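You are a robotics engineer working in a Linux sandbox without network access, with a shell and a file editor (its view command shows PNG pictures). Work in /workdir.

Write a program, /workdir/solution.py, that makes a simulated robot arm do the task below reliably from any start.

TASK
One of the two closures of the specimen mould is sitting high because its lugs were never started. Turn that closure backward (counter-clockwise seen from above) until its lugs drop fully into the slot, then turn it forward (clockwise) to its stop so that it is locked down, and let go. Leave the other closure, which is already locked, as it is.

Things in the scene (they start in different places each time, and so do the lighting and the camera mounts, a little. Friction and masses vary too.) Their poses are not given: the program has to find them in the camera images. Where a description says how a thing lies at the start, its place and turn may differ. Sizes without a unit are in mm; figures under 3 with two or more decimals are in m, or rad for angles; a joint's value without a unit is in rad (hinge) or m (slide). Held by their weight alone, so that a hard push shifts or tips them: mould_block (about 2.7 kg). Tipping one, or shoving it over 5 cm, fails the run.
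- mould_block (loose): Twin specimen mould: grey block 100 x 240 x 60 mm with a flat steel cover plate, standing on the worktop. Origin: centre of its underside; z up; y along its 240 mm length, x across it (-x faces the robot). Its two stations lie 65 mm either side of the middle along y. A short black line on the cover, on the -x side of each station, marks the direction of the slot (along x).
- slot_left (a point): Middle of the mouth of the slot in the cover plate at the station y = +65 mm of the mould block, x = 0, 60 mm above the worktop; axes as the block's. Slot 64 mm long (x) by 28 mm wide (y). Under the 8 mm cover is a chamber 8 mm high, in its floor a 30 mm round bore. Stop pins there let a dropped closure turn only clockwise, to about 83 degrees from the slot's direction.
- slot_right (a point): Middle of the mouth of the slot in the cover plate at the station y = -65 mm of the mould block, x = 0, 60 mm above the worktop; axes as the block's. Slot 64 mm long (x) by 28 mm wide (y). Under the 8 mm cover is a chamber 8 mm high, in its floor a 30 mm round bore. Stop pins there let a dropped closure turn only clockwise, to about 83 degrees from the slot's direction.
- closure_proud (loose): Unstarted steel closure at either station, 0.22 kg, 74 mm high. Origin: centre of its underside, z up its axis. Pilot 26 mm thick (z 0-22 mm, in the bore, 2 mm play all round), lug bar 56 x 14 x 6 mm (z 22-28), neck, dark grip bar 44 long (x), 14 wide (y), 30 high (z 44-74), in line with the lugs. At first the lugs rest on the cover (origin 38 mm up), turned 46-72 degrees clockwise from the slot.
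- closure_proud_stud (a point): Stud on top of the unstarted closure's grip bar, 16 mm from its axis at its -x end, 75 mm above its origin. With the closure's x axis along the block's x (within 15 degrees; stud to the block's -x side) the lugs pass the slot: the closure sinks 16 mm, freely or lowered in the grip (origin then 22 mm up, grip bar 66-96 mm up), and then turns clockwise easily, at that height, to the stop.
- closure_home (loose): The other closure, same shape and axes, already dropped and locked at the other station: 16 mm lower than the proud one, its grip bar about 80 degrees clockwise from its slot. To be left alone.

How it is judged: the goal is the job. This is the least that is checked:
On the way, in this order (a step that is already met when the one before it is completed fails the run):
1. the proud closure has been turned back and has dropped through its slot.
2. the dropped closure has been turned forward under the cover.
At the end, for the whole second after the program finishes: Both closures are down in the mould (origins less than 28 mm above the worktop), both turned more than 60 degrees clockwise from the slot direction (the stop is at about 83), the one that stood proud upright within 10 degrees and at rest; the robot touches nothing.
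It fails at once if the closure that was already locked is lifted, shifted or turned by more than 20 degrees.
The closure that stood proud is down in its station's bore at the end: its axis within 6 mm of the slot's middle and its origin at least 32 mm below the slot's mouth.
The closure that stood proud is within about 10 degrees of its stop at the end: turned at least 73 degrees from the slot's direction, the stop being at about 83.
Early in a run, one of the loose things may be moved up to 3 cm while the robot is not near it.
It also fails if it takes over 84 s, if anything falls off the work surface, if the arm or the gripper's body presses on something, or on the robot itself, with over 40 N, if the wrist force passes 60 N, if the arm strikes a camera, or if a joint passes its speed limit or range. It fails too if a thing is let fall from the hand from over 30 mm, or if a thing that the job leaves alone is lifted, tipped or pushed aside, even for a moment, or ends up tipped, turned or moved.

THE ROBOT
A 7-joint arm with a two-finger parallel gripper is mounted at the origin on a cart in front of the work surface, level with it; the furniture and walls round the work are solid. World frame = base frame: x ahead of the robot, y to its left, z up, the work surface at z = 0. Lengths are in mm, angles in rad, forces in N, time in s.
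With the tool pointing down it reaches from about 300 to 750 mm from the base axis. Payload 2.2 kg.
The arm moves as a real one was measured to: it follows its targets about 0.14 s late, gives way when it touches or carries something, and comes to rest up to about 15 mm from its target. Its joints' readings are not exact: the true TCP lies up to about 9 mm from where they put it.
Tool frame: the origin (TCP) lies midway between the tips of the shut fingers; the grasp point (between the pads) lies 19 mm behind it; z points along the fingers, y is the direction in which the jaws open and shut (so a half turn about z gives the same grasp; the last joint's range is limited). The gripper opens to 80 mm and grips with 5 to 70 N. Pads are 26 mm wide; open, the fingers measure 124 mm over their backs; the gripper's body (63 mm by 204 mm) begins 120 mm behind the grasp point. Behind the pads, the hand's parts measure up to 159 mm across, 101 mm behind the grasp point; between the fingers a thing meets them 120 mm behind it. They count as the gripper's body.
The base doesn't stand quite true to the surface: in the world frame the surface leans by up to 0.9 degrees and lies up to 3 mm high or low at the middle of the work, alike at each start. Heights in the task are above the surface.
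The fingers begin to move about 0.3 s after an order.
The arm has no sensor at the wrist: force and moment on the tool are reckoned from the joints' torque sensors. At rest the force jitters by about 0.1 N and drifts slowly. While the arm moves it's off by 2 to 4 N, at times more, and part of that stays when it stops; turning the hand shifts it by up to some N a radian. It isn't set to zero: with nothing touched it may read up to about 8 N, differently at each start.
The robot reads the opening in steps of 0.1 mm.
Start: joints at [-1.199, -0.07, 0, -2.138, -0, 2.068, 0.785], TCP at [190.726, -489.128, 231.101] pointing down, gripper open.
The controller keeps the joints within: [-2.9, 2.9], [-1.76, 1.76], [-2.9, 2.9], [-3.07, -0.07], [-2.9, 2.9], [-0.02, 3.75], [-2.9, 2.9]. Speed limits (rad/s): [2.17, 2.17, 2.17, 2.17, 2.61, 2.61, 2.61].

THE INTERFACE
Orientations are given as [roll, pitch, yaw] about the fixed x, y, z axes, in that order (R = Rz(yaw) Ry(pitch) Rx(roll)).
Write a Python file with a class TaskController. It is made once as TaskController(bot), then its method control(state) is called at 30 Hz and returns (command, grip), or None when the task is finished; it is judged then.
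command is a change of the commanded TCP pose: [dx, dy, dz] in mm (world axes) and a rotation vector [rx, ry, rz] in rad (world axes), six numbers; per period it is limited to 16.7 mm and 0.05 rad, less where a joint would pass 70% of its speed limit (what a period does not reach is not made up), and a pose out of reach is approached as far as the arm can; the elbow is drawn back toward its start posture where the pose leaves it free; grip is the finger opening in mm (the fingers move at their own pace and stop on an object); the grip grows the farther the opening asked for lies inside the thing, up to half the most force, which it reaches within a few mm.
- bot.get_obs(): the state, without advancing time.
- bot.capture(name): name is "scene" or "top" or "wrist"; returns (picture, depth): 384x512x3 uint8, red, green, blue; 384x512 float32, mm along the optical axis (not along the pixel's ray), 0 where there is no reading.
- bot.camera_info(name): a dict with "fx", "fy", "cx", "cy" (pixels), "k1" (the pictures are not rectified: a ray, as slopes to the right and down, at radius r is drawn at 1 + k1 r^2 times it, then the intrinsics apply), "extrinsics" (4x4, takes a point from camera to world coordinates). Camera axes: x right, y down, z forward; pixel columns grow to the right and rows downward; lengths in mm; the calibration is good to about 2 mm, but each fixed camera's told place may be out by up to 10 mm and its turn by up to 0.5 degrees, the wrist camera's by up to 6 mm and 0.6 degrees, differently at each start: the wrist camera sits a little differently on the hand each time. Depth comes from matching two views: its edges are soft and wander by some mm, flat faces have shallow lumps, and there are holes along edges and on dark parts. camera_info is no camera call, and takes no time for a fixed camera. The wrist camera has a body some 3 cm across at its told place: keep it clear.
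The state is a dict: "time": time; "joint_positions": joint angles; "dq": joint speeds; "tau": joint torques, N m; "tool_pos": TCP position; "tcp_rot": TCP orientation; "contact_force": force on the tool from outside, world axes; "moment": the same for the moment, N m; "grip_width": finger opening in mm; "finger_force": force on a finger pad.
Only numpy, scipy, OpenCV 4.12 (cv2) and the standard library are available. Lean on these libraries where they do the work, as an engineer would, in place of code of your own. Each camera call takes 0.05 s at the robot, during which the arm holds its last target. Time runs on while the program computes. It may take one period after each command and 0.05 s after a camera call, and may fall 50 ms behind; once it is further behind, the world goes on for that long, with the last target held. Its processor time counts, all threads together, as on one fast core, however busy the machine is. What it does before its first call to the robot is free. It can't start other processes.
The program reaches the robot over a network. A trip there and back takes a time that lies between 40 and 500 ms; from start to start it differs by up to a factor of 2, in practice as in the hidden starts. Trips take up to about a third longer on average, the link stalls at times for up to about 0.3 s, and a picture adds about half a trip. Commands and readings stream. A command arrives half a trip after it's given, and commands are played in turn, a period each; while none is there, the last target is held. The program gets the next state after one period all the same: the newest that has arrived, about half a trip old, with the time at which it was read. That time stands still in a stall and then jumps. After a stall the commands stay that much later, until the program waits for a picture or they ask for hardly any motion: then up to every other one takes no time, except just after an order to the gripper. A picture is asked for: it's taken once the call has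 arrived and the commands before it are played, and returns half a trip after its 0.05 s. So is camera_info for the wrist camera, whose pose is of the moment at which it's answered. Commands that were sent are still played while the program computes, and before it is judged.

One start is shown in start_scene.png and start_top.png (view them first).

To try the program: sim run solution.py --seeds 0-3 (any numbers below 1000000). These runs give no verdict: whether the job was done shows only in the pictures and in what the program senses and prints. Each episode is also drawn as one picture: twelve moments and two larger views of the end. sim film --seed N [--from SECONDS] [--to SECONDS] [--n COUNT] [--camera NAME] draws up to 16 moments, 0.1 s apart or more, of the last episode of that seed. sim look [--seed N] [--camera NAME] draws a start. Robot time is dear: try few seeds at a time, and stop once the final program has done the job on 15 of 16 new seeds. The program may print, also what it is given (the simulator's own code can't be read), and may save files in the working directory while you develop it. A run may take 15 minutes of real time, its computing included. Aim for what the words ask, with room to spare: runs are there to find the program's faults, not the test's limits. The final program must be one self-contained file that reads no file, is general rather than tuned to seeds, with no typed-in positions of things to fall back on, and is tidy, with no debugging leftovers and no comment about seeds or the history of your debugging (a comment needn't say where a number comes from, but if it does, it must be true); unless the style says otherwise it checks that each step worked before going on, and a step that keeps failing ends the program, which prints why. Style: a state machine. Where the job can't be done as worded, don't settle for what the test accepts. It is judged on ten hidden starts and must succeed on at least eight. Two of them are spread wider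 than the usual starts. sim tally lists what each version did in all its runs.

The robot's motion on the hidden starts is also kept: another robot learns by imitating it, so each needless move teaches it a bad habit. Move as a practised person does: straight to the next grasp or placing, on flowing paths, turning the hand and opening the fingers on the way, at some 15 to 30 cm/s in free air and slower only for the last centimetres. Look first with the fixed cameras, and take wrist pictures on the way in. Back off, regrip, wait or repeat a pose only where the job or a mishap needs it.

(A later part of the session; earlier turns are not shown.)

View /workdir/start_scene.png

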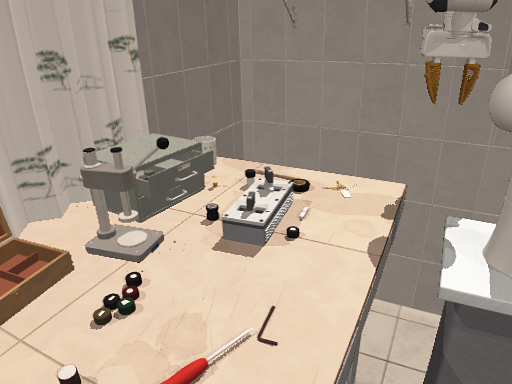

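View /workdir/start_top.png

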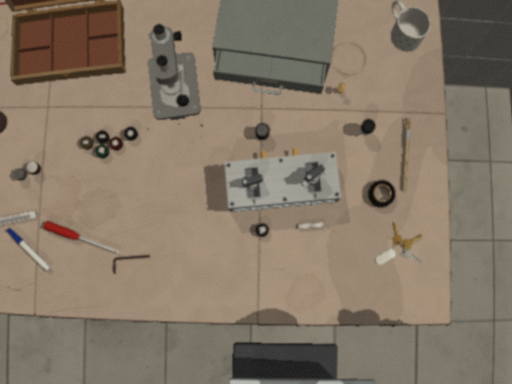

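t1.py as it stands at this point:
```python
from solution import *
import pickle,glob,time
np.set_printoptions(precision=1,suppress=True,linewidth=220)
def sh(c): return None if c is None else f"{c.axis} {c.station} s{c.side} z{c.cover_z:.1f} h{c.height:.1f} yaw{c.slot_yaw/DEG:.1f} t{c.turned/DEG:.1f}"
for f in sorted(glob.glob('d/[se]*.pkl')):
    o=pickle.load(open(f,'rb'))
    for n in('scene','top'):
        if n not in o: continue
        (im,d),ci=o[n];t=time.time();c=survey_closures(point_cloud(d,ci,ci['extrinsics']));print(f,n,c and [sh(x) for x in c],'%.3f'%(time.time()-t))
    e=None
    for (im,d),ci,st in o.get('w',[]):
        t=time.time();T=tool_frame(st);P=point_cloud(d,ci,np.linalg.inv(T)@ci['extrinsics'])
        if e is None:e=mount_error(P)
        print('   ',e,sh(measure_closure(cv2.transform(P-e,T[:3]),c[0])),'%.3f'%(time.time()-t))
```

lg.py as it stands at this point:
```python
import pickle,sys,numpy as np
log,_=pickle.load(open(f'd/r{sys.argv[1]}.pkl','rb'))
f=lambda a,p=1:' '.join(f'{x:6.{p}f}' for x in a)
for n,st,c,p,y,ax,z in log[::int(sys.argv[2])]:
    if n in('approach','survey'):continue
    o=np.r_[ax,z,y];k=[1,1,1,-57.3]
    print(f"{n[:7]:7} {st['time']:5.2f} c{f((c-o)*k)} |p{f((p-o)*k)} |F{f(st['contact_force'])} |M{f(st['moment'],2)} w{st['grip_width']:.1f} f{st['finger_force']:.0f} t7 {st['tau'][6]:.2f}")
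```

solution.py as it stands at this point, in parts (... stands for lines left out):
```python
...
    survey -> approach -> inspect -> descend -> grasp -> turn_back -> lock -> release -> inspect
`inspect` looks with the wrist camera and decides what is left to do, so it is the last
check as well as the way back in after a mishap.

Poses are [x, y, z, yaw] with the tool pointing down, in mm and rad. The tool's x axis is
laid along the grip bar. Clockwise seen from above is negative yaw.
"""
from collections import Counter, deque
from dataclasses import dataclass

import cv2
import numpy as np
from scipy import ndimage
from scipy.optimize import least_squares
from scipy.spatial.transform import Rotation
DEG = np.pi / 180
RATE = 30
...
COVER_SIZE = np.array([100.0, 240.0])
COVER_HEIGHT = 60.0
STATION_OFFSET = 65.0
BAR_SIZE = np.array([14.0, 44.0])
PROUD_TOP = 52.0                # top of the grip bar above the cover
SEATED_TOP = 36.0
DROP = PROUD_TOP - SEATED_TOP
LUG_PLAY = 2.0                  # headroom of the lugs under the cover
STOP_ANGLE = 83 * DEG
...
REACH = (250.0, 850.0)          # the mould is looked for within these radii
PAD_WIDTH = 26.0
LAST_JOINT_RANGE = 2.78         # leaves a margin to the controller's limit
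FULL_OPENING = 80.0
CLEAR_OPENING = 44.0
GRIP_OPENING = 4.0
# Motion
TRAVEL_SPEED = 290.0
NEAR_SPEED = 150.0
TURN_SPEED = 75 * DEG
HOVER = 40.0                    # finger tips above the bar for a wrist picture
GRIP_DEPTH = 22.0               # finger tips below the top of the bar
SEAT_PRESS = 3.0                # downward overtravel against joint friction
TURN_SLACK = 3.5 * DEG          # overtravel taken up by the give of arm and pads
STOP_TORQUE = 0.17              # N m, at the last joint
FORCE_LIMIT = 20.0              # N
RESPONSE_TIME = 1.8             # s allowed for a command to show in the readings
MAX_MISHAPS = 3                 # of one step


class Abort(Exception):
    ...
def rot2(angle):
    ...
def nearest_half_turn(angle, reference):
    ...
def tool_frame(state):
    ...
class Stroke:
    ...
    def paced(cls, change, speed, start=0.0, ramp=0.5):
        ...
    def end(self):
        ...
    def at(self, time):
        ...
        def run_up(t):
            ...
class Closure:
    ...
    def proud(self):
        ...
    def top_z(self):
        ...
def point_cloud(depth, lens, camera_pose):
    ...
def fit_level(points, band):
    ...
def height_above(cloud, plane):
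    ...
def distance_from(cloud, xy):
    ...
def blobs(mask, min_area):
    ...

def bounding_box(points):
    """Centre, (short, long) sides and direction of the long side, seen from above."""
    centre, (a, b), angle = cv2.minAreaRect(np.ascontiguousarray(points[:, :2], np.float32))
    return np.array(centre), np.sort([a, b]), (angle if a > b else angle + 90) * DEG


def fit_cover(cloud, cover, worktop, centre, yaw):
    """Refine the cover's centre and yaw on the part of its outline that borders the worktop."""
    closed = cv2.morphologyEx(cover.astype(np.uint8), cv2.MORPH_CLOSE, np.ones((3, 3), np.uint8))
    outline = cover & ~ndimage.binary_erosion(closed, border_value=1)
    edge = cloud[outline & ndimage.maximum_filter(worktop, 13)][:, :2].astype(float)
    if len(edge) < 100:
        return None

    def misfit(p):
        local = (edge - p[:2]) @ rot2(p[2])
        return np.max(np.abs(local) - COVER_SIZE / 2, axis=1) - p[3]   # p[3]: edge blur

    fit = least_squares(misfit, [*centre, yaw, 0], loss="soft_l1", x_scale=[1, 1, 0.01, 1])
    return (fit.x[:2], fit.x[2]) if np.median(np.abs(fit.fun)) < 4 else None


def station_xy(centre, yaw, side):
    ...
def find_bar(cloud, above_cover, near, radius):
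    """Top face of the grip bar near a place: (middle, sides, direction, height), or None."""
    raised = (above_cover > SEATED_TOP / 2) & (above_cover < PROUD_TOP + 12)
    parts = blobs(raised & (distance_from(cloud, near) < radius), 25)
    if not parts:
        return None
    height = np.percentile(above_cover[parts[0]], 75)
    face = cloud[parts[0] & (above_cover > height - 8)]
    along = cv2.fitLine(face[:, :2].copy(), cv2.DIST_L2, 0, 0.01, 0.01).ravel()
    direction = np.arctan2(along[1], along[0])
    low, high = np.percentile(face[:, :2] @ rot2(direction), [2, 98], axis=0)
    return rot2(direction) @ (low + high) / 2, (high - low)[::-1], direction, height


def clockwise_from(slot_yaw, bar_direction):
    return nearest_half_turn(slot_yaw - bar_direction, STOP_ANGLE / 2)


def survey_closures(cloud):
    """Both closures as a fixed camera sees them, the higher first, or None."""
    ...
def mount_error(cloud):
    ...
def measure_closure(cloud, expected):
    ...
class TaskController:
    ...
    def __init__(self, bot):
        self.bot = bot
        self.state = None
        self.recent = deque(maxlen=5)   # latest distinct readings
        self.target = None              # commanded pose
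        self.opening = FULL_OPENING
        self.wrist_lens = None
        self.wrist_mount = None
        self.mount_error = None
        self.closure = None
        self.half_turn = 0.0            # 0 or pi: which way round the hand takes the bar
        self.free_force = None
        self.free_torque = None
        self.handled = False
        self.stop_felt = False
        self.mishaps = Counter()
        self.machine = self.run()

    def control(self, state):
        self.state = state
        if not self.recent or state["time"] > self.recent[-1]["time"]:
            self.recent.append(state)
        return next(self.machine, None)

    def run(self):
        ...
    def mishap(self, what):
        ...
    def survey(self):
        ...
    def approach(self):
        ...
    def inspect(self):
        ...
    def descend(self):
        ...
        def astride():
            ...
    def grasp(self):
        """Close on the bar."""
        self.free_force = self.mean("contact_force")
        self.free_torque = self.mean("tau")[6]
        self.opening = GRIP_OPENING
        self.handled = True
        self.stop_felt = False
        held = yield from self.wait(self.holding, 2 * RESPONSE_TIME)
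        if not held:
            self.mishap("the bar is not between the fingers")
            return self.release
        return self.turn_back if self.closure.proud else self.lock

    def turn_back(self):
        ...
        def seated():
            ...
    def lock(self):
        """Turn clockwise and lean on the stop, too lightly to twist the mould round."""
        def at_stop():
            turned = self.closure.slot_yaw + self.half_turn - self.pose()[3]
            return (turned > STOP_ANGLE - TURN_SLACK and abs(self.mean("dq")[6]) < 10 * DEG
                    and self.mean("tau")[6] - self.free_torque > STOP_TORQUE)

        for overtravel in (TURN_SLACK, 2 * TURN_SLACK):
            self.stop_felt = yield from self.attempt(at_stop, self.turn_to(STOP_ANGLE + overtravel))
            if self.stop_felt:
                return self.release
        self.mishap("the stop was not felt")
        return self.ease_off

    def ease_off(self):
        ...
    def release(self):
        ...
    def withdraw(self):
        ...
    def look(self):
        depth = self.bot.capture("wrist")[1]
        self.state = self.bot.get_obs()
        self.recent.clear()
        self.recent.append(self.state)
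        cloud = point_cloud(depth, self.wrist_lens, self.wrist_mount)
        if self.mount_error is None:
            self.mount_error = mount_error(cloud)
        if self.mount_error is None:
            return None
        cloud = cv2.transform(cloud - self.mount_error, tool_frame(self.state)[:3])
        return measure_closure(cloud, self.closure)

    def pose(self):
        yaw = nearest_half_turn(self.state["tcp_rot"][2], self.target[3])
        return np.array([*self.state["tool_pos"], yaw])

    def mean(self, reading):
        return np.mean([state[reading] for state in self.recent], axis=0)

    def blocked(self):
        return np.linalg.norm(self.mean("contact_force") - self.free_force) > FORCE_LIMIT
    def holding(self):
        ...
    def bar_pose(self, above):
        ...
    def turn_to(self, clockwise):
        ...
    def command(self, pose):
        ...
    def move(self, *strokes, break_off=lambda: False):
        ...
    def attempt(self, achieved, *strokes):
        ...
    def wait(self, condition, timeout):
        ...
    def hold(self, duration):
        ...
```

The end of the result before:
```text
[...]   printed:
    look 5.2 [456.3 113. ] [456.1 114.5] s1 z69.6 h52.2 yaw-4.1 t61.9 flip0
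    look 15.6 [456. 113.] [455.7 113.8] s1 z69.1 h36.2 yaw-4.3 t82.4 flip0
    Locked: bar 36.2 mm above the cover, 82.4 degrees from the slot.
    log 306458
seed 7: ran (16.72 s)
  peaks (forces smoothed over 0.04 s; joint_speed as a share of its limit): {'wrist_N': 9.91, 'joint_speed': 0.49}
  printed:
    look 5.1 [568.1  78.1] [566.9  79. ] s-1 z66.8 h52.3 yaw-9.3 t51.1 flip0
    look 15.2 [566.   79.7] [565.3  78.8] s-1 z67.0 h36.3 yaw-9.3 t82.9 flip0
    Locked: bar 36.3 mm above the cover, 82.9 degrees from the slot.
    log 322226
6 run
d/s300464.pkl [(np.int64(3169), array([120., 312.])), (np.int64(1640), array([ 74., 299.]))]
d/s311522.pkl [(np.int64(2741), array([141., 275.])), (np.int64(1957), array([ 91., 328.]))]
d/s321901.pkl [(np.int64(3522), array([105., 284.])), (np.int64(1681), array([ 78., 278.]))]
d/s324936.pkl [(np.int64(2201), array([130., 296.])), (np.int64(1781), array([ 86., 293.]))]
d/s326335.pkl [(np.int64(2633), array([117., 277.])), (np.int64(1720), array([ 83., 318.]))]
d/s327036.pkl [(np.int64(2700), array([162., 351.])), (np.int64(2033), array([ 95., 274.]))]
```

```bash
cd /workdir; cat > p.py <<'E'
s=open('solution.py').read()
a=s.index('    """Centre, (short, long)');b=s.index('def fit_cover')
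s=s[:a]+'''    """Centre, (short, long) sides and direction of the long side from above, strays left out."""
    xy = np.ascontiguousarray(points[:, :2], np.float32)
    along = cv2.fitLine(xy, cv2.DIST_L2, 0, 0.01, 0.01).ravel()
    direction = float(np.arctan2(along[1], along[0]))
    low, high = np.percentile(xy @ rot2(direction), [2, 98], axis=0)
    return rot2(direction) @ (low + high) / 2, (high - low)[::-1], direction


'''+s[b:]
a=s.index('    face = cloud[');b=s.index('def clockwise_from')
s=s[:a]+'''    return *bounding_box(cloud[parts[0] & (above_cover > height - 8)]), height


'''+s[b:]
open('solution.py','w').write(s)
E
python3 p.py; python3 t1.py | grep d/s
cat > sm.py <<'E'
import pickle,glob,os,sys,numpy as np,itertools
for f in sorted(glob.glob('d/r*.pkl'),key=os.path.getmtime)[-int(sys.argv[1]):]:
    log,_=pickle.load(open(f,'rb'));o=[]
    for n,g in itertools.groupby(log,lambda l:l[0]):
        g=list(g);_,st,c,p,y,ax,z=g[-1];s=f"{n[:4]} {len(g)/30:.1f}"
        if n=='grasp':s+=f" {(p[:3]-[*ax,z]).round(1)}";t0=g[0][1]['tau'][6]
        if n=='lock':s+=f" c{(y-c[3])*57.3:.1f} p{(y-p[3])*57.3:.1f} t{t0:.2f}>{np.mean([x[1]['tau'][6] for x in g[-4:]]):.2f}"
        o.append(s)
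    print(f[3:9],'|'.join(o[2:-3]),'q7 %.2f'%max(abs(l[1]['joint_positions'][6]) for l in log))
E
python3 sm.py 6; python3 lg.py 324936 5 | grep -E "^lock"; cp $(ls -t pics/film_*_5.png|head -1) a.png
```

View /workdir/a.png

```text
d/s300464.pkl scene ['[457.6 192.4] [457.6 192.4] s1 z60.0 h48.5 yaw-6.7 t67.4', '[442.5  63.3] [442.5  63.3] s-1 z60.0 h32.0 yaw-6.7 t81.7'] 0.050
d/s300464.pkl top ['[447.2 200.7] [447.2 200.7] s1 z60.0 h48.7 yaw-7.4 t65.2', '[430.4  71.8] [430.4  71.8] s-1 z60.0 h34.2 yaw-7.4 t83.4'] 0.054
d/s311522.pkl scene None 0.041
d/s311522.pkl top ['[590.6  44.2] [590.6  44.2] s-1 z60.0 h46.9 yaw-13.8 t62.9', '[621.6 170.4] [621.6 170.4] s1 z60.0 h31.9 yaw-13.8 t78.1'] 0.046
d/s321901.pkl scene ['[462.5 117.8] [462.5 117.8] s-1 z60.0 h45.5 yaw15.7 t67.7', '[427.3 242.9] [427.3 242.9] s1 z60.0 h35.3 yaw15.7 t80.9'] 0.050
d/s321901.pkl top ['[448.5 133.7] [448.5 133.7] s-1 z60.0 h45.6 yaw14.6 t52.6', '[415.7 259.5] [415.7 259.5] s1 z60.0 h31.8 yaw14.6 t78.5'] 0.053
d/s324936.pkl scene ['[521.  -38.3] [521.  -38.3] s-1 z60.0 h47.6 yaw-14.6 t54.7', '[553.8  87.5] [553.8  87.5] s1 z60.0 h33.5 yaw-14.6 t78.7'] 0.045
d/s324936.pkl top ['[514.1 -35.5] [514.1 -35.5] s-1 z60.0 h47.7 yaw-14.3 t63.8', '[546.2  90.5] [546.2  90.5] s1 z60.0 h33.0 yaw-14.3 t82.2'] 0.045
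d/s326335.pkl scene ['[556.9  43.8] [556.9  43.8] s-1 z60.0 h45.4 yaw4.5 t65.2', '[546.8 173.4] [546.8 173.4] s1 z60.0 h34.6 yaw4.5 t75.9'] 0.046
d/s326335.pkl top ['[549.8  34.4] [549.8  34.4] s-1 z60.0 h47.0 yaw2.1 t67.0', '[545.  164.3] [545.  164.3] s1 z60.0 h33.0 yaw2.1 t91.1'] 0.046
d/s327036.pkl scene None 0.037
d/s327036.pkl top ['[566.5  41.1] [566.5  41.1] s-1 z60.0 h47.0 yaw-16.8 t53.6', '[604.  165.5] [604.  165.5] s1 z60.0 h31.5 yaw-16.8 t80.5'] 0.044
311522 desc 1.4|gras 1.2 [ 0.1 -3.  27.1]|turn 2.3|lock 2.3 c86.5 p84.3 t0.52>0.63|rele 0.9 q7 2.58
326335 desc 1.5|gras 1.4 [-0.3 -1.6 26.8]|turn 2.5|lock 2.5 c86.5 p84.3 t0.34>0.56|rele 1.1 q7 2.29
300464 desc 1.4|gras 1.2 [-0.7  0.5 28.7]|turn 2.4|lock 2.3 c86.5 p84.5 t1.53>2.31|rele 0.9 q7 1.80
324936 desc 1.4|gras 1.2 [-1.7  0.1 28. ]|turn 2.4|lock 4.2 c90.0 p84.8 t0.49>0.61|rele 0.9 q7 2.51
306458 desc 1.5|gras 1.3 [-0.7  0.7 31. ]|turn 2.3|lock 2.4 c86.5 p84.8 t0.01>0.26|rele 1.0 q7 2.58
322226 desc 1.4|gras 1.2 [ 0.  -2.1 26.5]|turn 2.1|lock 2.4 c86.5 p84.3 t0.29>0.48|rele 1.0 q7 2.57
lock     9.38 c   0.0    0.0    8.6    0.0 |p   0.3    1.0   12.0    0.9 |F  -0.2   -2.4    2.8 |M -0.33   0.24   0.16 w12.0 f35 t7 -0.21
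lock     9.56 c   0.0    0.0    8.6    1.8 |p   0.3    1.0   11.9    0.8 |F  -0.4   -2.4    6.6 |M -0.34   0.36   0.15 w12.0 f35 t7 -0.22
lock     9.68 c   0.0    0.0    8.6    9.3 |p   0.3    1.1   11.8    0.8 |F   0.0   -2.3    7.8 |M -0.31   0.36   0.17 w12.0 f35 t7 -0.20
lock     9.90 c   0.0    0.0    8.6   21.3 |p   0.3    1.1   11.8    0.8 |F   0.1   -2.5    7.5 |M -0.31   0.34   0.18 w12.0 f35 t7 -0.15
lock    10.03 c   0.0    0.0    8.6   33.8 |p   0.4    1.1   11.8    0.7 |F   0.1   -2.0    7.5 |M -0.18   0.32   0.17 w12.0 f35 t7 -0.05
lock    10.19 c   0.0    0.0    8.6   46.3 |p   0.7    0.6   11.9    1.4 |F   0.5    0.3    6.0 |M  0.19   0.14   0.10 w12.0 f35 t7 0.59
lock    10.34 c   0.0    0.0    8.6   58.8 |p   1.3   -0.8   12.0    6.5 |F   0.7   -1.3    3.8 |M  0.05  -0.02   0.19 w12.0 f35 t7 0.64
lock    10.57 c   0.0    0.0    8.6   71.2 |p   1.6   -0.9   11.9   21.0 |F   0.9    0.1    6.1 |M  0.17   0.04   0.07 w12.0 f35 t7 0.43
lock    10.69 c   0.0    0.0    8.6   81.6 |p   1.8   -1.0   11.9   30.1 |F  -1.9    0.1    5.8 |M  0.23   0.40   0.08 w12.0 f35 t7 0.41
lock    10.90 c   0.0    0.0    8.6   86.1 |p   2.0   -1.0   11.9   45.7 |F  -3.8    2.0    7.6 |M  0.62   0.80   0.05 w12.0 f35 t7 0.40
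lock    11.06 c   0.0    0.0    8.6   86.5 |p   2.0   -0.6   11.9   57.5 |F  -3.0    0.8    6.4 |M  0.35   0.57   0.12 w12.0 f35 t7 0.39
lock    11.23 c   0.0    0.0    8.6   86.5 |p   2.0   -0.5   11.9   70.3 |F  -6.7    2.8    7.7 |M  0.73   1.53   0.12 w12.0 f35 t7 0.44
lock    11.39 c   0.0    0.0    8.6   86.5 |p   1.3   -0.1   11.9   79.2 |F  -7.3    4.2    8.3 |M  1.00   1.75   0.15 w12.0 f35 t7 0.40
lock    11.54 c   0.0    0.0    8.6   86.5 |p   0.0    0.3   11.9   83.4 |F  -6.6    3.9    7.6 |M  0.94   1.65   0.16 w12.0 f35 t7 0.48
lock    11.72 c   0.0    0.0    8.6   86.5 |p  -0.2    0.4   11.9   84.5 |F  -5.1    3.8    7.4 |M  0.87   1.42   0.20 w12.1 f36 t7 0.60
lock    11.90 c   0.0    0.0    8.6   86.5 |p  -0.2    0.4   11.9   84.7 |F  -4.9    3.8    7.5 |M  0.92   1.40   0.21 w12.1 f36 t7 0.58
lock    12.06 c   0.0    0.0    8.6   86.5 |p  -0.2    0.4   11.9   84.7 |F  -4.9    3.8    7.5 |M  0.89   1.39   0.21 w12.1 f36 t7 0.59
lock    12.21 c   0.0    0.0    8.6   86.5 |p  -0.2    0.4   11.9   84.7 |F  -4.8    4.0    7.4 |M  0.92   1.38   0.20 w12.1 f36 t7 0.58
lock    12.38 c   0.0    0.0    8.6   86.5 |p  -0.2    0.4   11.9   84.7 |F  -4.7    4.1    7.7 |M  0.96   1.38   0.19 w12.1 f36 t7 0.61
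lock    12.57 c   0.0    0.0    8.6   86.5 |p  -0.2    0.4   11.9   84.7 |F  -4.8    4.1    7.5 |M  0.95   1.36   0.21 w12.1 f36 t7 0.62
lock    12.72 c   0.0    0.0    8.6   86.5 |p  -0.2    0.4   11.9   84.7 |F  -4.7    4.2    7.7 |M  0.96   1.36   0.21 w12.1 f36 t7 0.60
lock    12.88 c   0.0    0.0    8.6   86.5 |p  -0.2    0.4   11.9   84.7 |F  -4.8    4.1    7.6 |M  0.95   1.37   0.22 w12.1 f36 t7 0.60
lock    13.07 c   0.0    0.0    8.6   87.8 |p  -0.2    0.4   11.9   84.7 |F  -4.9    4.1    7.7 |M  0.95   1.39   0.21 w12.1 f36 t7 0.60
lock    13.23 c   0.0    0.0    8.6   89.6 |p  -0.2    0.4   11.9   84.7 |F  -4.9    4.2    7.9 |M  0.97   1.40   0.21 w12.1 f36 t7 0.64
lock    13.40 c   0.0    0.0    8.6   90.0 |p  -0.2    0.4   11.9   84.7 |F  -4.8    4.2    7.9 |M  0.98   1.40   0.21 w12.1 f36 t7 0.58
```

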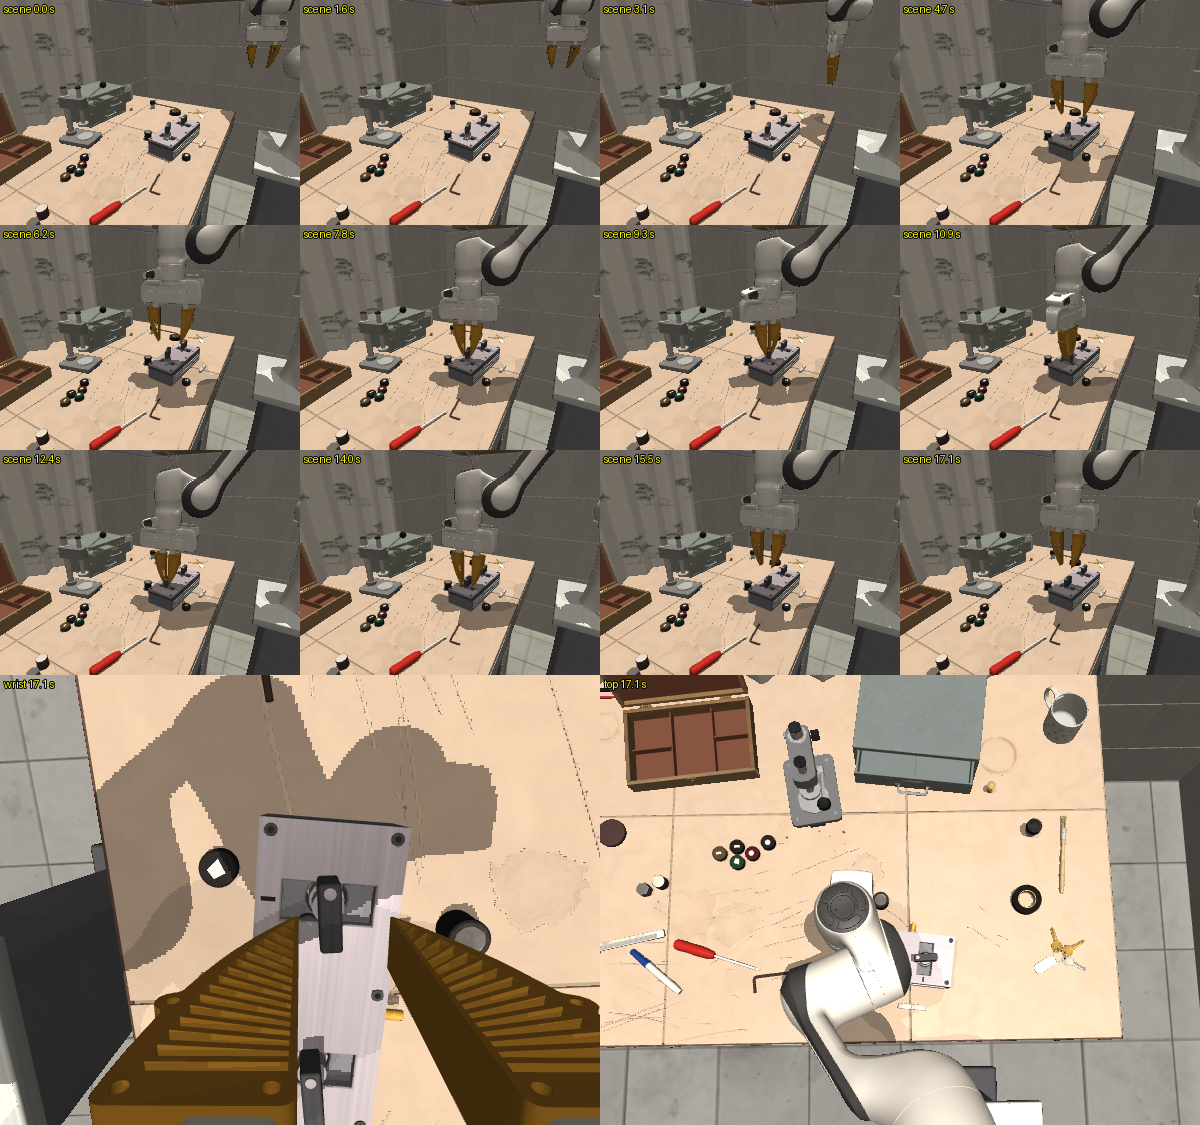

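```bash
cd /workdir; cat > t3.py <<'E'
import pickle,glob,os,sys,numpy as np
for f in sorted(glob.glob('d/r*.pkl'),key=os.path.getmtime)[-int(sys.argv[1]):]:
    log,_=pickle.load(open(f,'rb'))
    a=np.array([((y-p[3])*57.3,st['tau'][6],st['grip_width']) for n,st,c,p,y,ax,z in log if n in('lock','release') and st['finger_force']>33])
    print(f,[round(float(a[(a[:,0]>l)&(a[:,0]<=h),1].mean()),2) for l,h in((30,50),(50,60),(60,70),(70,75),(75,80),(80,83))],a[-8:].mean(0).round(2),a[3,2])
E
python3 t3.py 6
```

```text
d/r311522.pkl [0.37, 0.41, 0.41, 0.36, 0.47, 0.57] [84.65  0.85 12.12] 11.918
d/r326335.pkl [0.36, 0.39, 0.39, nan, 0.36, 0.45] [84.64  0.74 12.02] 11.918
d/r300464.pkl [1.38, 1.86, 1.77, 1.49, 1.86, 1.71] [84.81  2.31 12.12] 11.918
d/r324936.pkl [0.4, 0.4, 0.4, 0.37, 0.4, 0.45] [87.31  1.04 12.52] 12.019
d/r306458.pkl [-0.14, -0.11, 0.22, 0.11, nan, 0.25] [85.05  0.57 11.82] 11.817
d/r322226.pkl [0.32, 0.25, nan, 0.3, 0.25, 0.44] [84.79  0.7  12.02] 11.918
/workdir/t3.py:5: RuntimeWarning: Mean of empty slice.
  print(f,[round(float(a[(a[:,0]>l)&(a[:,0]<=h),1].mean()),2) for l,h in((30,50),(50,60),(60,70),(70,75),(75,80),(80,83))],a[-8:].mean(0).round(2),a[3,2])
numpy/_core/_methods.py:144: RuntimeWarning: invalid value encountered in scalar divide
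  ret = ret.dtype.type(ret / rcount)
```

```bash
cd /workdir; cat > p.py <<'E'
s=open('solution.py').read()
def rep(a,b):
    global s
    assert s.count(a)==1,a
    s=s.replace(a,b)
a=s.index('        def at_stop');b=s.index('            self.stop_felt = yield')
s=s[:a]+'''        first = len(self.readings) - 1

        def near_stop(state):
            turned = self.closure.slot_yaw + self.half_turn - self.yaw(state)
            return turned > STOP_ANGLE - 4 * DEG

        def at_stop():
            if not near_stop(self.state) or abs(self.mean("dq")[6]) > 10 * DEG:
                return False
            turning = [state for state in self.readings[first:] if not near_stop(state)]
            running = np.median([state["tau"][6] for state in turning[-15:] or [self.readings[first]]])
            return self.mean("tau")[6] - running > STOP_TORQUE

        for overtravel in STOP_OVERTRAVELS:
'''+s[b:]
rep("TURN_SLACK = 3.5 * DEG          # overtravel taken up by the give of arm and pads\nSTOP_TORQUE = 0.17              # N m, at the last joint",
"STOP_OVERTRAVELS = (4.5 * DEG, 8 * DEG)     # taken up by the give of arm and pads\nSTOP_TORQUE = 0.15              # N m at the last joint, over that of turning freely")
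rep("        self.free_torque = None\n","");rep('        self.free_torque = self.mean("tau")[6]\n',"")
rep("Counter, deque","Counter")
rep("self.recent = deque(maxlen=5)   # latest distinct readings","self.readings = []              # distinct states since the last wrist picture")
rep('''not self.recent or state["time"] > self.recent[-1]["time"]:
            self.recent.append''','''not self.readings or state["time"] > self.readings[-1]["time"]:
            self.readings.append''')
rep("        self.recent.clear()\n        self.recent.append(self.state)\n","        self.readings = [self.state]\n")
rep("in self.recent]","in self.readings[-5:]]")
rep('''    def pose(self):
        yaw = nearest_half_turn(self.state["tcp_rot"][2], self.target[3])
        return np.array([*self.state["tool_pos"], yaw])
''','''    def yaw(self, state):
        """The hand's yaw, unwrapped to lie near the commanded one."""
        return np.unwrap([self.target[3], state["tcp_rot"][2]])[1]

    def pose(self):
        return np.array([*self.state["tool_pos"], self.yaw(self.state)])
''')
open('solution.py','w').write(s)
E
python3 p.py
cat > f1.txt <<'E'
_B2=TaskController
class TaskController(_B2):
    once=True
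    def turn_back(s):
        if s.once: s.once=False; s.closure.slot_yaw-=28*DEG
        return (yield from super().turn_back())
E
cat > f2.txt <<'E'
_B2=TaskController
class TaskController(_B2):
    once=True
    def approach(s):
        s.closure.axis=s.closure.station=s.closure.axis+[28,-26]
        return (yield from super().approach())
    def lock(s):
        if s.once: s.once=False; s.closure.slot_yaw+=18*DEG
        return (yield from super().lock())
E
cat solution.py tail.txt f1.txt > fault1.py; cat solution.py tail.txt f2.txt > fault2.py
sim run fault1.py --seeds 8; sim run fault2.py --seeds 9; python3 sm.py 2
```

```text
seed 8: ran (26.96 s, 0.12 s of it while the program computed)
  peaks (forces smoothed over 0.04 s; joint_speed as a share of its limit): {'wrist_N': 19.48, 'joint_speed': 0.49}
  printed:
    look 5.2 [534.9 205.1] [534.4 205.7] s1 z63.9 h52.5 yaw9.6 t62.5 flip0
    Trying again: the lugs did not drop through the slot.
    look 16.2 [536.5 205.9] [534.3 204.5] s1 z64.7 h52.4 yaw9.6 t28.2 flip0
    Trying again: the closure is still high.
    look 25.4 [533.9 206.2] [533.2 206.6] s1 z64.3 h36.4 yaw9.4 t82.1 flip0
    Locked: bar 36.4 mm above the cover, 82.1 degrees from the slot.
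    log 299268
seed 8 drawn, picture: /workdir/pics/film_18_8.png
1 run
seed 9: ran (27.3 s, 0.07 s of it while the program computed)
  peaks (forces smoothed over 0.04 s; joint_speed as a share of its limit): {'wrist_N': 8.56, 'joint_speed': 0.48}
  printed:
    look 5.3 [588.  111.4] [588.2 110.7] s1 z66.5 h51.9 yaw9.1 t47.6 flip0
    Trying again: the stop was not felt.
    look 18.9 [587.8 112.8] [585.  112.6] s1 z67.3 h36.2 yaw9.5 t71.3 flip0
    Trying again: the closure is short of its stop.
    look 25.7 [585.2 111.9] [585.2 111.9] s1 z67.5 h36.2 yaw9.4 t81.8 flip0
    Locked: bar 36.2 mm above the cover, 81.8 degrees from the slot.
    log 300599
seed 9 drawn, picture: /workdir/pics/film_19_9.png
1 run
299268 desc 1.3|gras 1.1 [ 0.8 -2.5 25.7]|turn 5.4|ease 0.5|rele 0.9|with 0.9|insp 0.2|desc 1.3|gras 1.1 [ 1.3 -3.3 28.2]|turn 1.7|lock 2.3 c87.5 p85.0 t-0.72>0.58|rele 1.0 q7 2.48
300599 desc 1.5|gras 1.2 [ 0.8 -2.9 27.5]|turn 2.1|lock 5.6 c91.0 p90.0 t0.42>0.38|ease 0.3|rele 1.0|with 1.0|insp 0.2|desc 1.4|gras 1.2 [-0.6  2.6 10.8]|lock 1.5 c87.5 p85.4 t-0.29>0.66|rele 0.9 q7 2.31
```

```bash
cd /workdir; sim run solution.py --seeds 1000-1007 | grep -v -e drawn -e printed:; sed -n '225,420p' solution.py
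```

```text
seed 1000: ran (18.44 s)
  peaks (forces smoothed over 0.04 s; joint_speed as a share of its limit): {'wrist_N': 9.81, 'joint_speed': 0.48}
    Locked: bar 36.4 mm above the cover, 80.7 degrees from the slot.
seed 1001: ran (17.81 s)
  peaks (forces smoothed over 0.04 s; joint_speed as a share of its limit): {'wrist_N': 9.32, 'joint_speed': 0.5}
    Locked: bar 36.1 mm above the cover, 81.5 degrees from the slot.
seed 1002: ran (17.6 s)
  peaks (forces smoothed over 0.04 s; joint_speed as a share of its limit): {'wrist_N': 10.73, 'joint_speed': 0.5}
    Locked: bar 36.3 mm above the cover, 82.4 degrees from the slot.
seed 1003: ran (17.82 s)
  peaks (forces smoothed over 0.04 s; joint_speed as a share of its limit): {'wrist_N': 8.83, 'joint_speed': 0.49}
    Locked: bar 36.1 mm above the cover, 82.9 degrees from the slot.
seed 1004: ran (18.17 s)
  peaks (forces smoothed over 0.04 s; joint_speed as a share of its limit): {'wrist_N': 10.44, 'joint_speed': 0.49}
    Locked: bar 36.4 mm above the cover, 81.9 degrees from the slot.
seed 1005: ran (16.07 s)
  peaks (forces smoothed over 0.04 s; joint_speed as a share of its limit): {'wrist_N': 9.86, 'joint_speed': 0.49}
    Locked: bar 36.3 mm above the cover, 82.1 degrees from the slot.
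seed 1006: ran (17.61 s)
  peaks (forces smoothed over 0.04 s; joint_speed as a share of its limit): {'wrist_N': 10.14, 'joint_speed': 0.49}
    Locked: bar 36.3 mm above the cover, 82.7 degrees from the slot.
seed 1007: ran (16.92 s)
  peaks (forces smoothed over 0.04 s; joint_speed as a share of its limit): {'wrist_N': 10.7, 'joint_speed': 0.5}
    Locked: bar 36.4 mm above the cover, 83.6 degrees from the slot.
8 run
        closures = []
        for side in (1, -1):
            station = station_xy(*fit, side)
            bar = find_bar(cloud, above_cover, station, 38)
            if bar is not None:
                closures.append(Closure(station, station, side, COVER_HEIGHT, bar[3], fit[1],
                                        clockwise_from(fit[1], bar[2])))
        if len(closures) == 2:
            return sorted(closures, key=lambda closure: -closure.height)
    return None


def mount_error(cloud):
    """Sideways shift of the wide-open fingers in a tool-frame cloud from where they must be."""
    points = cloud[np.abs(cloud[..., 2] + 25) < 15]
    if len(points) < 500:
        return None
    flank = np.percentile(points[points[:, 1] < 0, 0], 70)      # faces the camera
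    pads = points[(points[:, 0] < flank - 4) & (points[:, 0] > flank - 20), 1]
    middle = (np.median(pads[pads < 0]) + np.median(pads[pads > 0])) / 2
    error = np.array([flank - PAD_WIDTH / 2, middle, 0])
    return error if np.linalg.norm(error) < 12 else None


def measure_closure(cloud, expected):
    """The closure as the wrist camera sees it from above, or None."""
    around = distance_from(cloud, expected.station) < 110
    level = cloud[around & (np.abs(cloud[..., 2] - expected.cover_z) < 22)]
    if len(level) < 2000:
        return None
    plane = fit_level(level, 2)
    above_cover = height_above(cloud, plane)
    bar = find_bar(cloud, above_cover, expected.station, 72)
    covers = blobs(np.abs(above_cover) < 8, 2000)
    if bar is None or not covers:
        return None
    axis, sides, direction, height = bar
    fit = fit_cover(cloud, covers[0], above_cover < -COVER_HEIGHT * 0.7,
                    station_xy(axis, expected.slot_yaw, -expected.side), expected.slot_yaw)
    if fit is None:
        return None
    station = station_xy(*fit, expected.side)
    if np.linalg.norm(axis - station) > 12:
        return None
    if np.any(np.abs(sides - BAR_SIZE) > 6):                    # part of the bar is lost in holes
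        axis = station
    return Closure(axis, station, expected.side, plane @ [*station, 1], height, fit[1],
                   clockwise_from(fit[1], direction))


# -------------------------------------------------------------- controller

class TaskController:
    """Each state is a generator that yields commands and returns the next state."""

    def __init__(self, bot):
        self.bot = bot
        self.state = None
        self.readings = []              # distinct states since the last wrist picture
        self.target = None              # commanded pose
        self.opening = FULL_OPENING
        self.wrist_lens = None
        self.wrist_mount = None
        self.mount_error = None
        self.closure = None
        self.half_turn = 0.0            # 0 or pi: which way round the hand takes the bar
        self.free_force = None
        self.handled = False
        self.stop_felt = False
        self.mishaps = Counter()
        self.machine = self.run()

    def control(self, state):
        self.state = state
        if not self.readings or state["time"] > self.readings[-1]["time"]:
            self.readings.append(state)
        return next(self.machine, None)

    def run(self):
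        self.target = np.array([*self.state["tool_pos"], self.state["tcp_rot"][2]])
        self.wrist_lens = self.bot.camera_info("wrist")
        self.wrist_mount = np.linalg.inv(tool_frame(self.state)) @ self.wrist_lens["extrinsics"]
        step = self.survey
        try:
            while step is not None:
                step = yield from step()
        except Abort as reason:
            print(f"Stopped: {reason}.")
            if self.opening < CLEAR_OPENING:
                yield from self.ease_off()
                self.opening = CLEAR_OPENING
            yield from self.hold(1.0)

    def mishap(self, what):
        self.mishaps[what] += 1
        if self.mishaps[what] >= MAX_MISHAPS:
            raise Abort(f"{what} ({MAX_MISHAPS} times)")
        print(f"Trying again: {what}.")

    # States

    def survey(self):
        """Find the mould and its proud closure with a fixed camera."""
        for camera in ("top", "scene"):
            lens = self.bot.camera_info(camera)
            depth = self.bot.capture(camera)[1]
            closures = survey_closures(point_cloud(depth, lens, lens["extrinsics"]))
            if closures and closures[0].height - closures[1].height > DROP / 3:
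                self.closure = closures[0]
                self.closure.height = PROUD_TOP
                return self.approach
        self.mishap("no mould with one proud closure is in sight")
        yield from self.hold(0.2)
        return self.survey

    def approach(self):
        """Travel to above the closure, the hand that way round which leaves room to lock it."""
        closure = self.closure
        swing = np.arctan2(*closure.axis[::-1]) - np.arctan2(self.target[1], self.target[0])
        last_yaw = closure.slot_yaw - STOP_ANGLE - 10 * DEG
        last_joint = self.state["joint_positions"][6] + swing - (last_yaw - self.target[3])
        self.half_turn = np.pi if last_joint > LAST_JOINT_RANGE else 0.0
        yield from self.move(Stroke.paced(self.bar_pose(HOVER) - self.target, TRAVEL_SPEED, ramp=0.7))
        return self.inspect

    def inspect(self):
        """Measure the closure with the wrist camera; finish if it is locked."""
        yield from self.hold(0.2)
        seen = self.look()
        if seen is None:
            self.mishap("the wrist camera cannot make out the closure")
            yield from self.move(Stroke.paced([0, 0, 25, 0], NEAR_SPEED))
            return self.inspect
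        self.closure = seen
        if not self.handled:
            if not seen.proud:
                raise Abort("the closure that looked proud from afar is already down")
            return self.descend
        allowance = (7 if self.stop_felt else 3) * DEG
        if not seen.proud and seen.turned > STOP_ANGLE - allowance:
            print(f"Locked: bar {seen.height:.1f} mm above the cover, "
                  f"{seen.turned / DEG:.1f} degrees from the slot.")
            return None
        self.mishap("the closure is still high" if seen.proud else "the closure is short of its stop")
        return self.descend

    def descend(self):
        """Line up with the bar on the way down and put the fingers astride it."""
        self.opening = CLEAR_OPENING
        self.free_force = self.mean("contact_force")
        goal = self.bar_pose(-GRIP_DEPTH)

        def astride():
            error = self.pose() - goal
            return np.hypot(*error[:2]) < 7 and error[2] < 7

        change = goal - self.target
        line_up = Stroke.paced(change * [1, 1, 0, 1], NEAR_SPEED, ramp=0.4)
        sink = Stroke(change * [0, 0, 1, 0], 1.0, start=max(0.0, line_up.end - 0.55))
        done = yield from self.attempt(astride, line_up, sink)
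        if not done and not self.blocked():
            done = yield from self.attempt(astride, Stroke.paced(goal - self.pose(), NEAR_SPEED))
        if done:
            return self.grasp
        self.mishap("the fingers did not get astride the bar")
        return self.withdraw

    def grasp(self):
        """Close on the bar."""
        self.free_force = self.mean("contact_force")
        self.opening = GRIP_OPENING
        self.handled = True
        self.stop_felt = False
        held = yield from self.wait(self.holding, 2 * RESPONSE_TIME)
        if not held:
            self.mishap("the bar is not between the fingers")
            return self.release
        return self.turn_back if self.closure.proud else self.lock

    def turn_back(self):
        """Turn counter-clockwise until the lugs lie along the slot, and lower them through it."""
        drop = self.closure.height - SEATED_TOP
        seated_z = self.pose()[2] - drop

        def seated():
            return self.pose()[2] < seated_z + LUG_PLAY

        turn = self.turn_to(0.0)
        depth = min(seated_z - self.target[2], -drop) - SEAT_PRESS
        lower = Stroke([0, 0, depth, 0], 0.6, start=turn.end - 0.15)
        done = yield from self.attempt(seated, turn, lower)
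        if not done and not self.blocked():
            done = yield from self.attempt(seated, Stroke([0, 0, -2 * SEAT_PRESS, 0], 0.4))
        if done and self.holding():
            return self.lock
        self.mishap("the lugs did not drop through the slot")
```

```bash
cd /workdir; sim run solution.py --seeds 1008-1015 | grep -v -e drawn -e printed:; sim tally
python3 - <<'E'
import cv2,glob,numpy as np
t=[cv2.resize(cv2.imread(glob.glob(f'pics/film_*_{s}.png')[-1])[675:,:600],(400,300),interpolation=cv2.INTER_AREA) for s in range(1000,1016)]
cv2.imwrite('a.png',np.vstack([np.hstack(t[i:i+4]) for i in range(0,16,4)]))
E
```

View /workdir/a.png

```text
seed 1008: ran (16.16 s)
  peaks (forces smoothed over 0.04 s; joint_speed as a share of its limit): {'wrist_N': 11.95, 'joint_speed': 0.5}
    Locked: bar 36.3 mm above the cover, 83.7 degrees from the slot.
seed 1009: ran (17.83 s)
  peaks (forces smoothed over 0.04 s; joint_speed as a share of its limit): {'wrist_N': 10.61, 'joint_speed': 0.5}
    Locked: bar 36.2 mm above the cover, 82.5 degrees from the slot.
seed 1010: ran (16.0 s)
  peaks (forces smoothed over 0.04 s; joint_speed as a share of its limit): {'wrist_N': 10.87, 'joint_speed': 0.49}
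    Locked: bar 36.5 mm above the cover, 82.2 degrees from the slot.
seed 1011: ran (18.17 s)
  peaks (forces smoothed over 0.04 s; joint_speed as a share of its limit): {'wrist_N': 9.22, 'joint_speed': 0.49}
    Locked: bar 36.4 mm above the cover, 82.9 degrees from the slot.
seed 1012: ran (16.36 s)
  peaks (forces smoothed over 0.04 s; joint_speed as a share of its limit): {'wrist_N': 10.44, 'joint_speed': 0.5}
    Locked: bar 36.4 mm above the cover, 83.8 degrees from the slot.
seed 1013: ran (15.95 s)
  peaks (forces smoothed over 0.04 s; joint_speed as a share of its limit): {'wrist_N': 10.34, 'joint_speed': 0.49}
    Locked: bar 36.2 mm above the cover, 81.8 degrees from the slot.
seed 1014: ran (17.58 s)
  peaks (forces smoothed over 0.04 s; joint_speed as a share of its limit): {'wrist_N': 11.91, 'joint_speed': 0.5}
    Locked: bar 36.3 mm above the cover, 82.3 degrees from the slot.
seed 1015: ran (16.14 s)
  peaks (forces smoothed over 0.04 s; joint_speed as a share of its limit): {'wrist_N': 9.73, 'joint_speed': 0.49}
    Locked: bar 36.4 mm above the cover, 84.2 degrees from the slot.
8 run
version 1, grab.py: 6 runs, on seeds 0-5; peak wrist force 0 N, highest fall 0 mm, largest shift of a thing to be left alone 0 mm
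version 2, exp.py: 3 runs, on seeds 0-2; peak wrist force 1 N, highest fall 0 mm, largest shift of a thing to be left alone 0 mm
version 3, dbg.py: 2 runs, on seeds 0-1; peak wrist force 11 N, highest fall 0 mm, largest shift of a thing to be left alone 11 mm
version 4, dbg.py: 6 runs, on seeds 2-7; peak wrist force 11 N, highest fall 0 mm, largest shift of a thing to be left alone 0 mm
version 5, fault1.py: 1 runs, on seeds 8; peak wrist force 20 N, highest fall 0 mm, largest shift of a thing to be left alone 0 mm
version 6, fault2.py: 1 runs, on seeds 9; peak wrist force 9 N, highest fall 0 mm, largest shift of a thing to be left alone 0 mm
version 7, solution.py as it stands: 16 runs, on seeds 1000-1015; peak wrist force 12 N, highest fall 0 mm, largest shift of a thing to be left alone 1 mm
```

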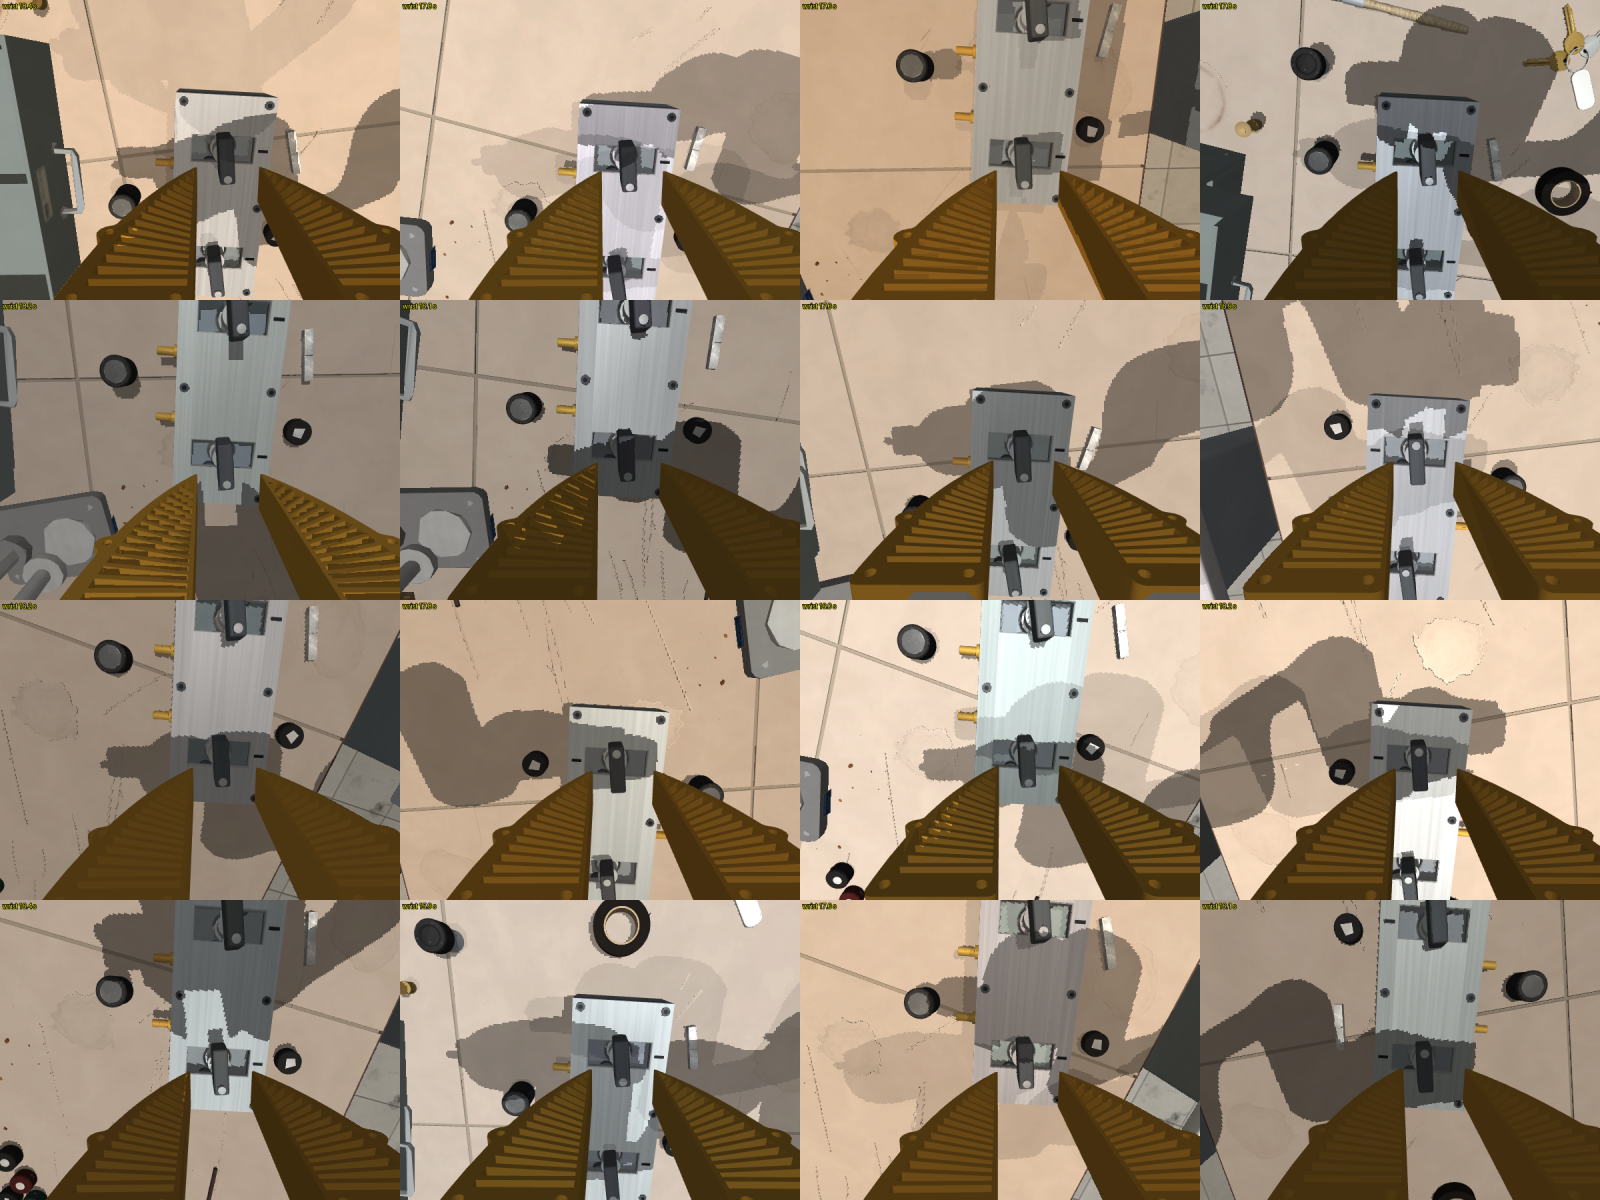

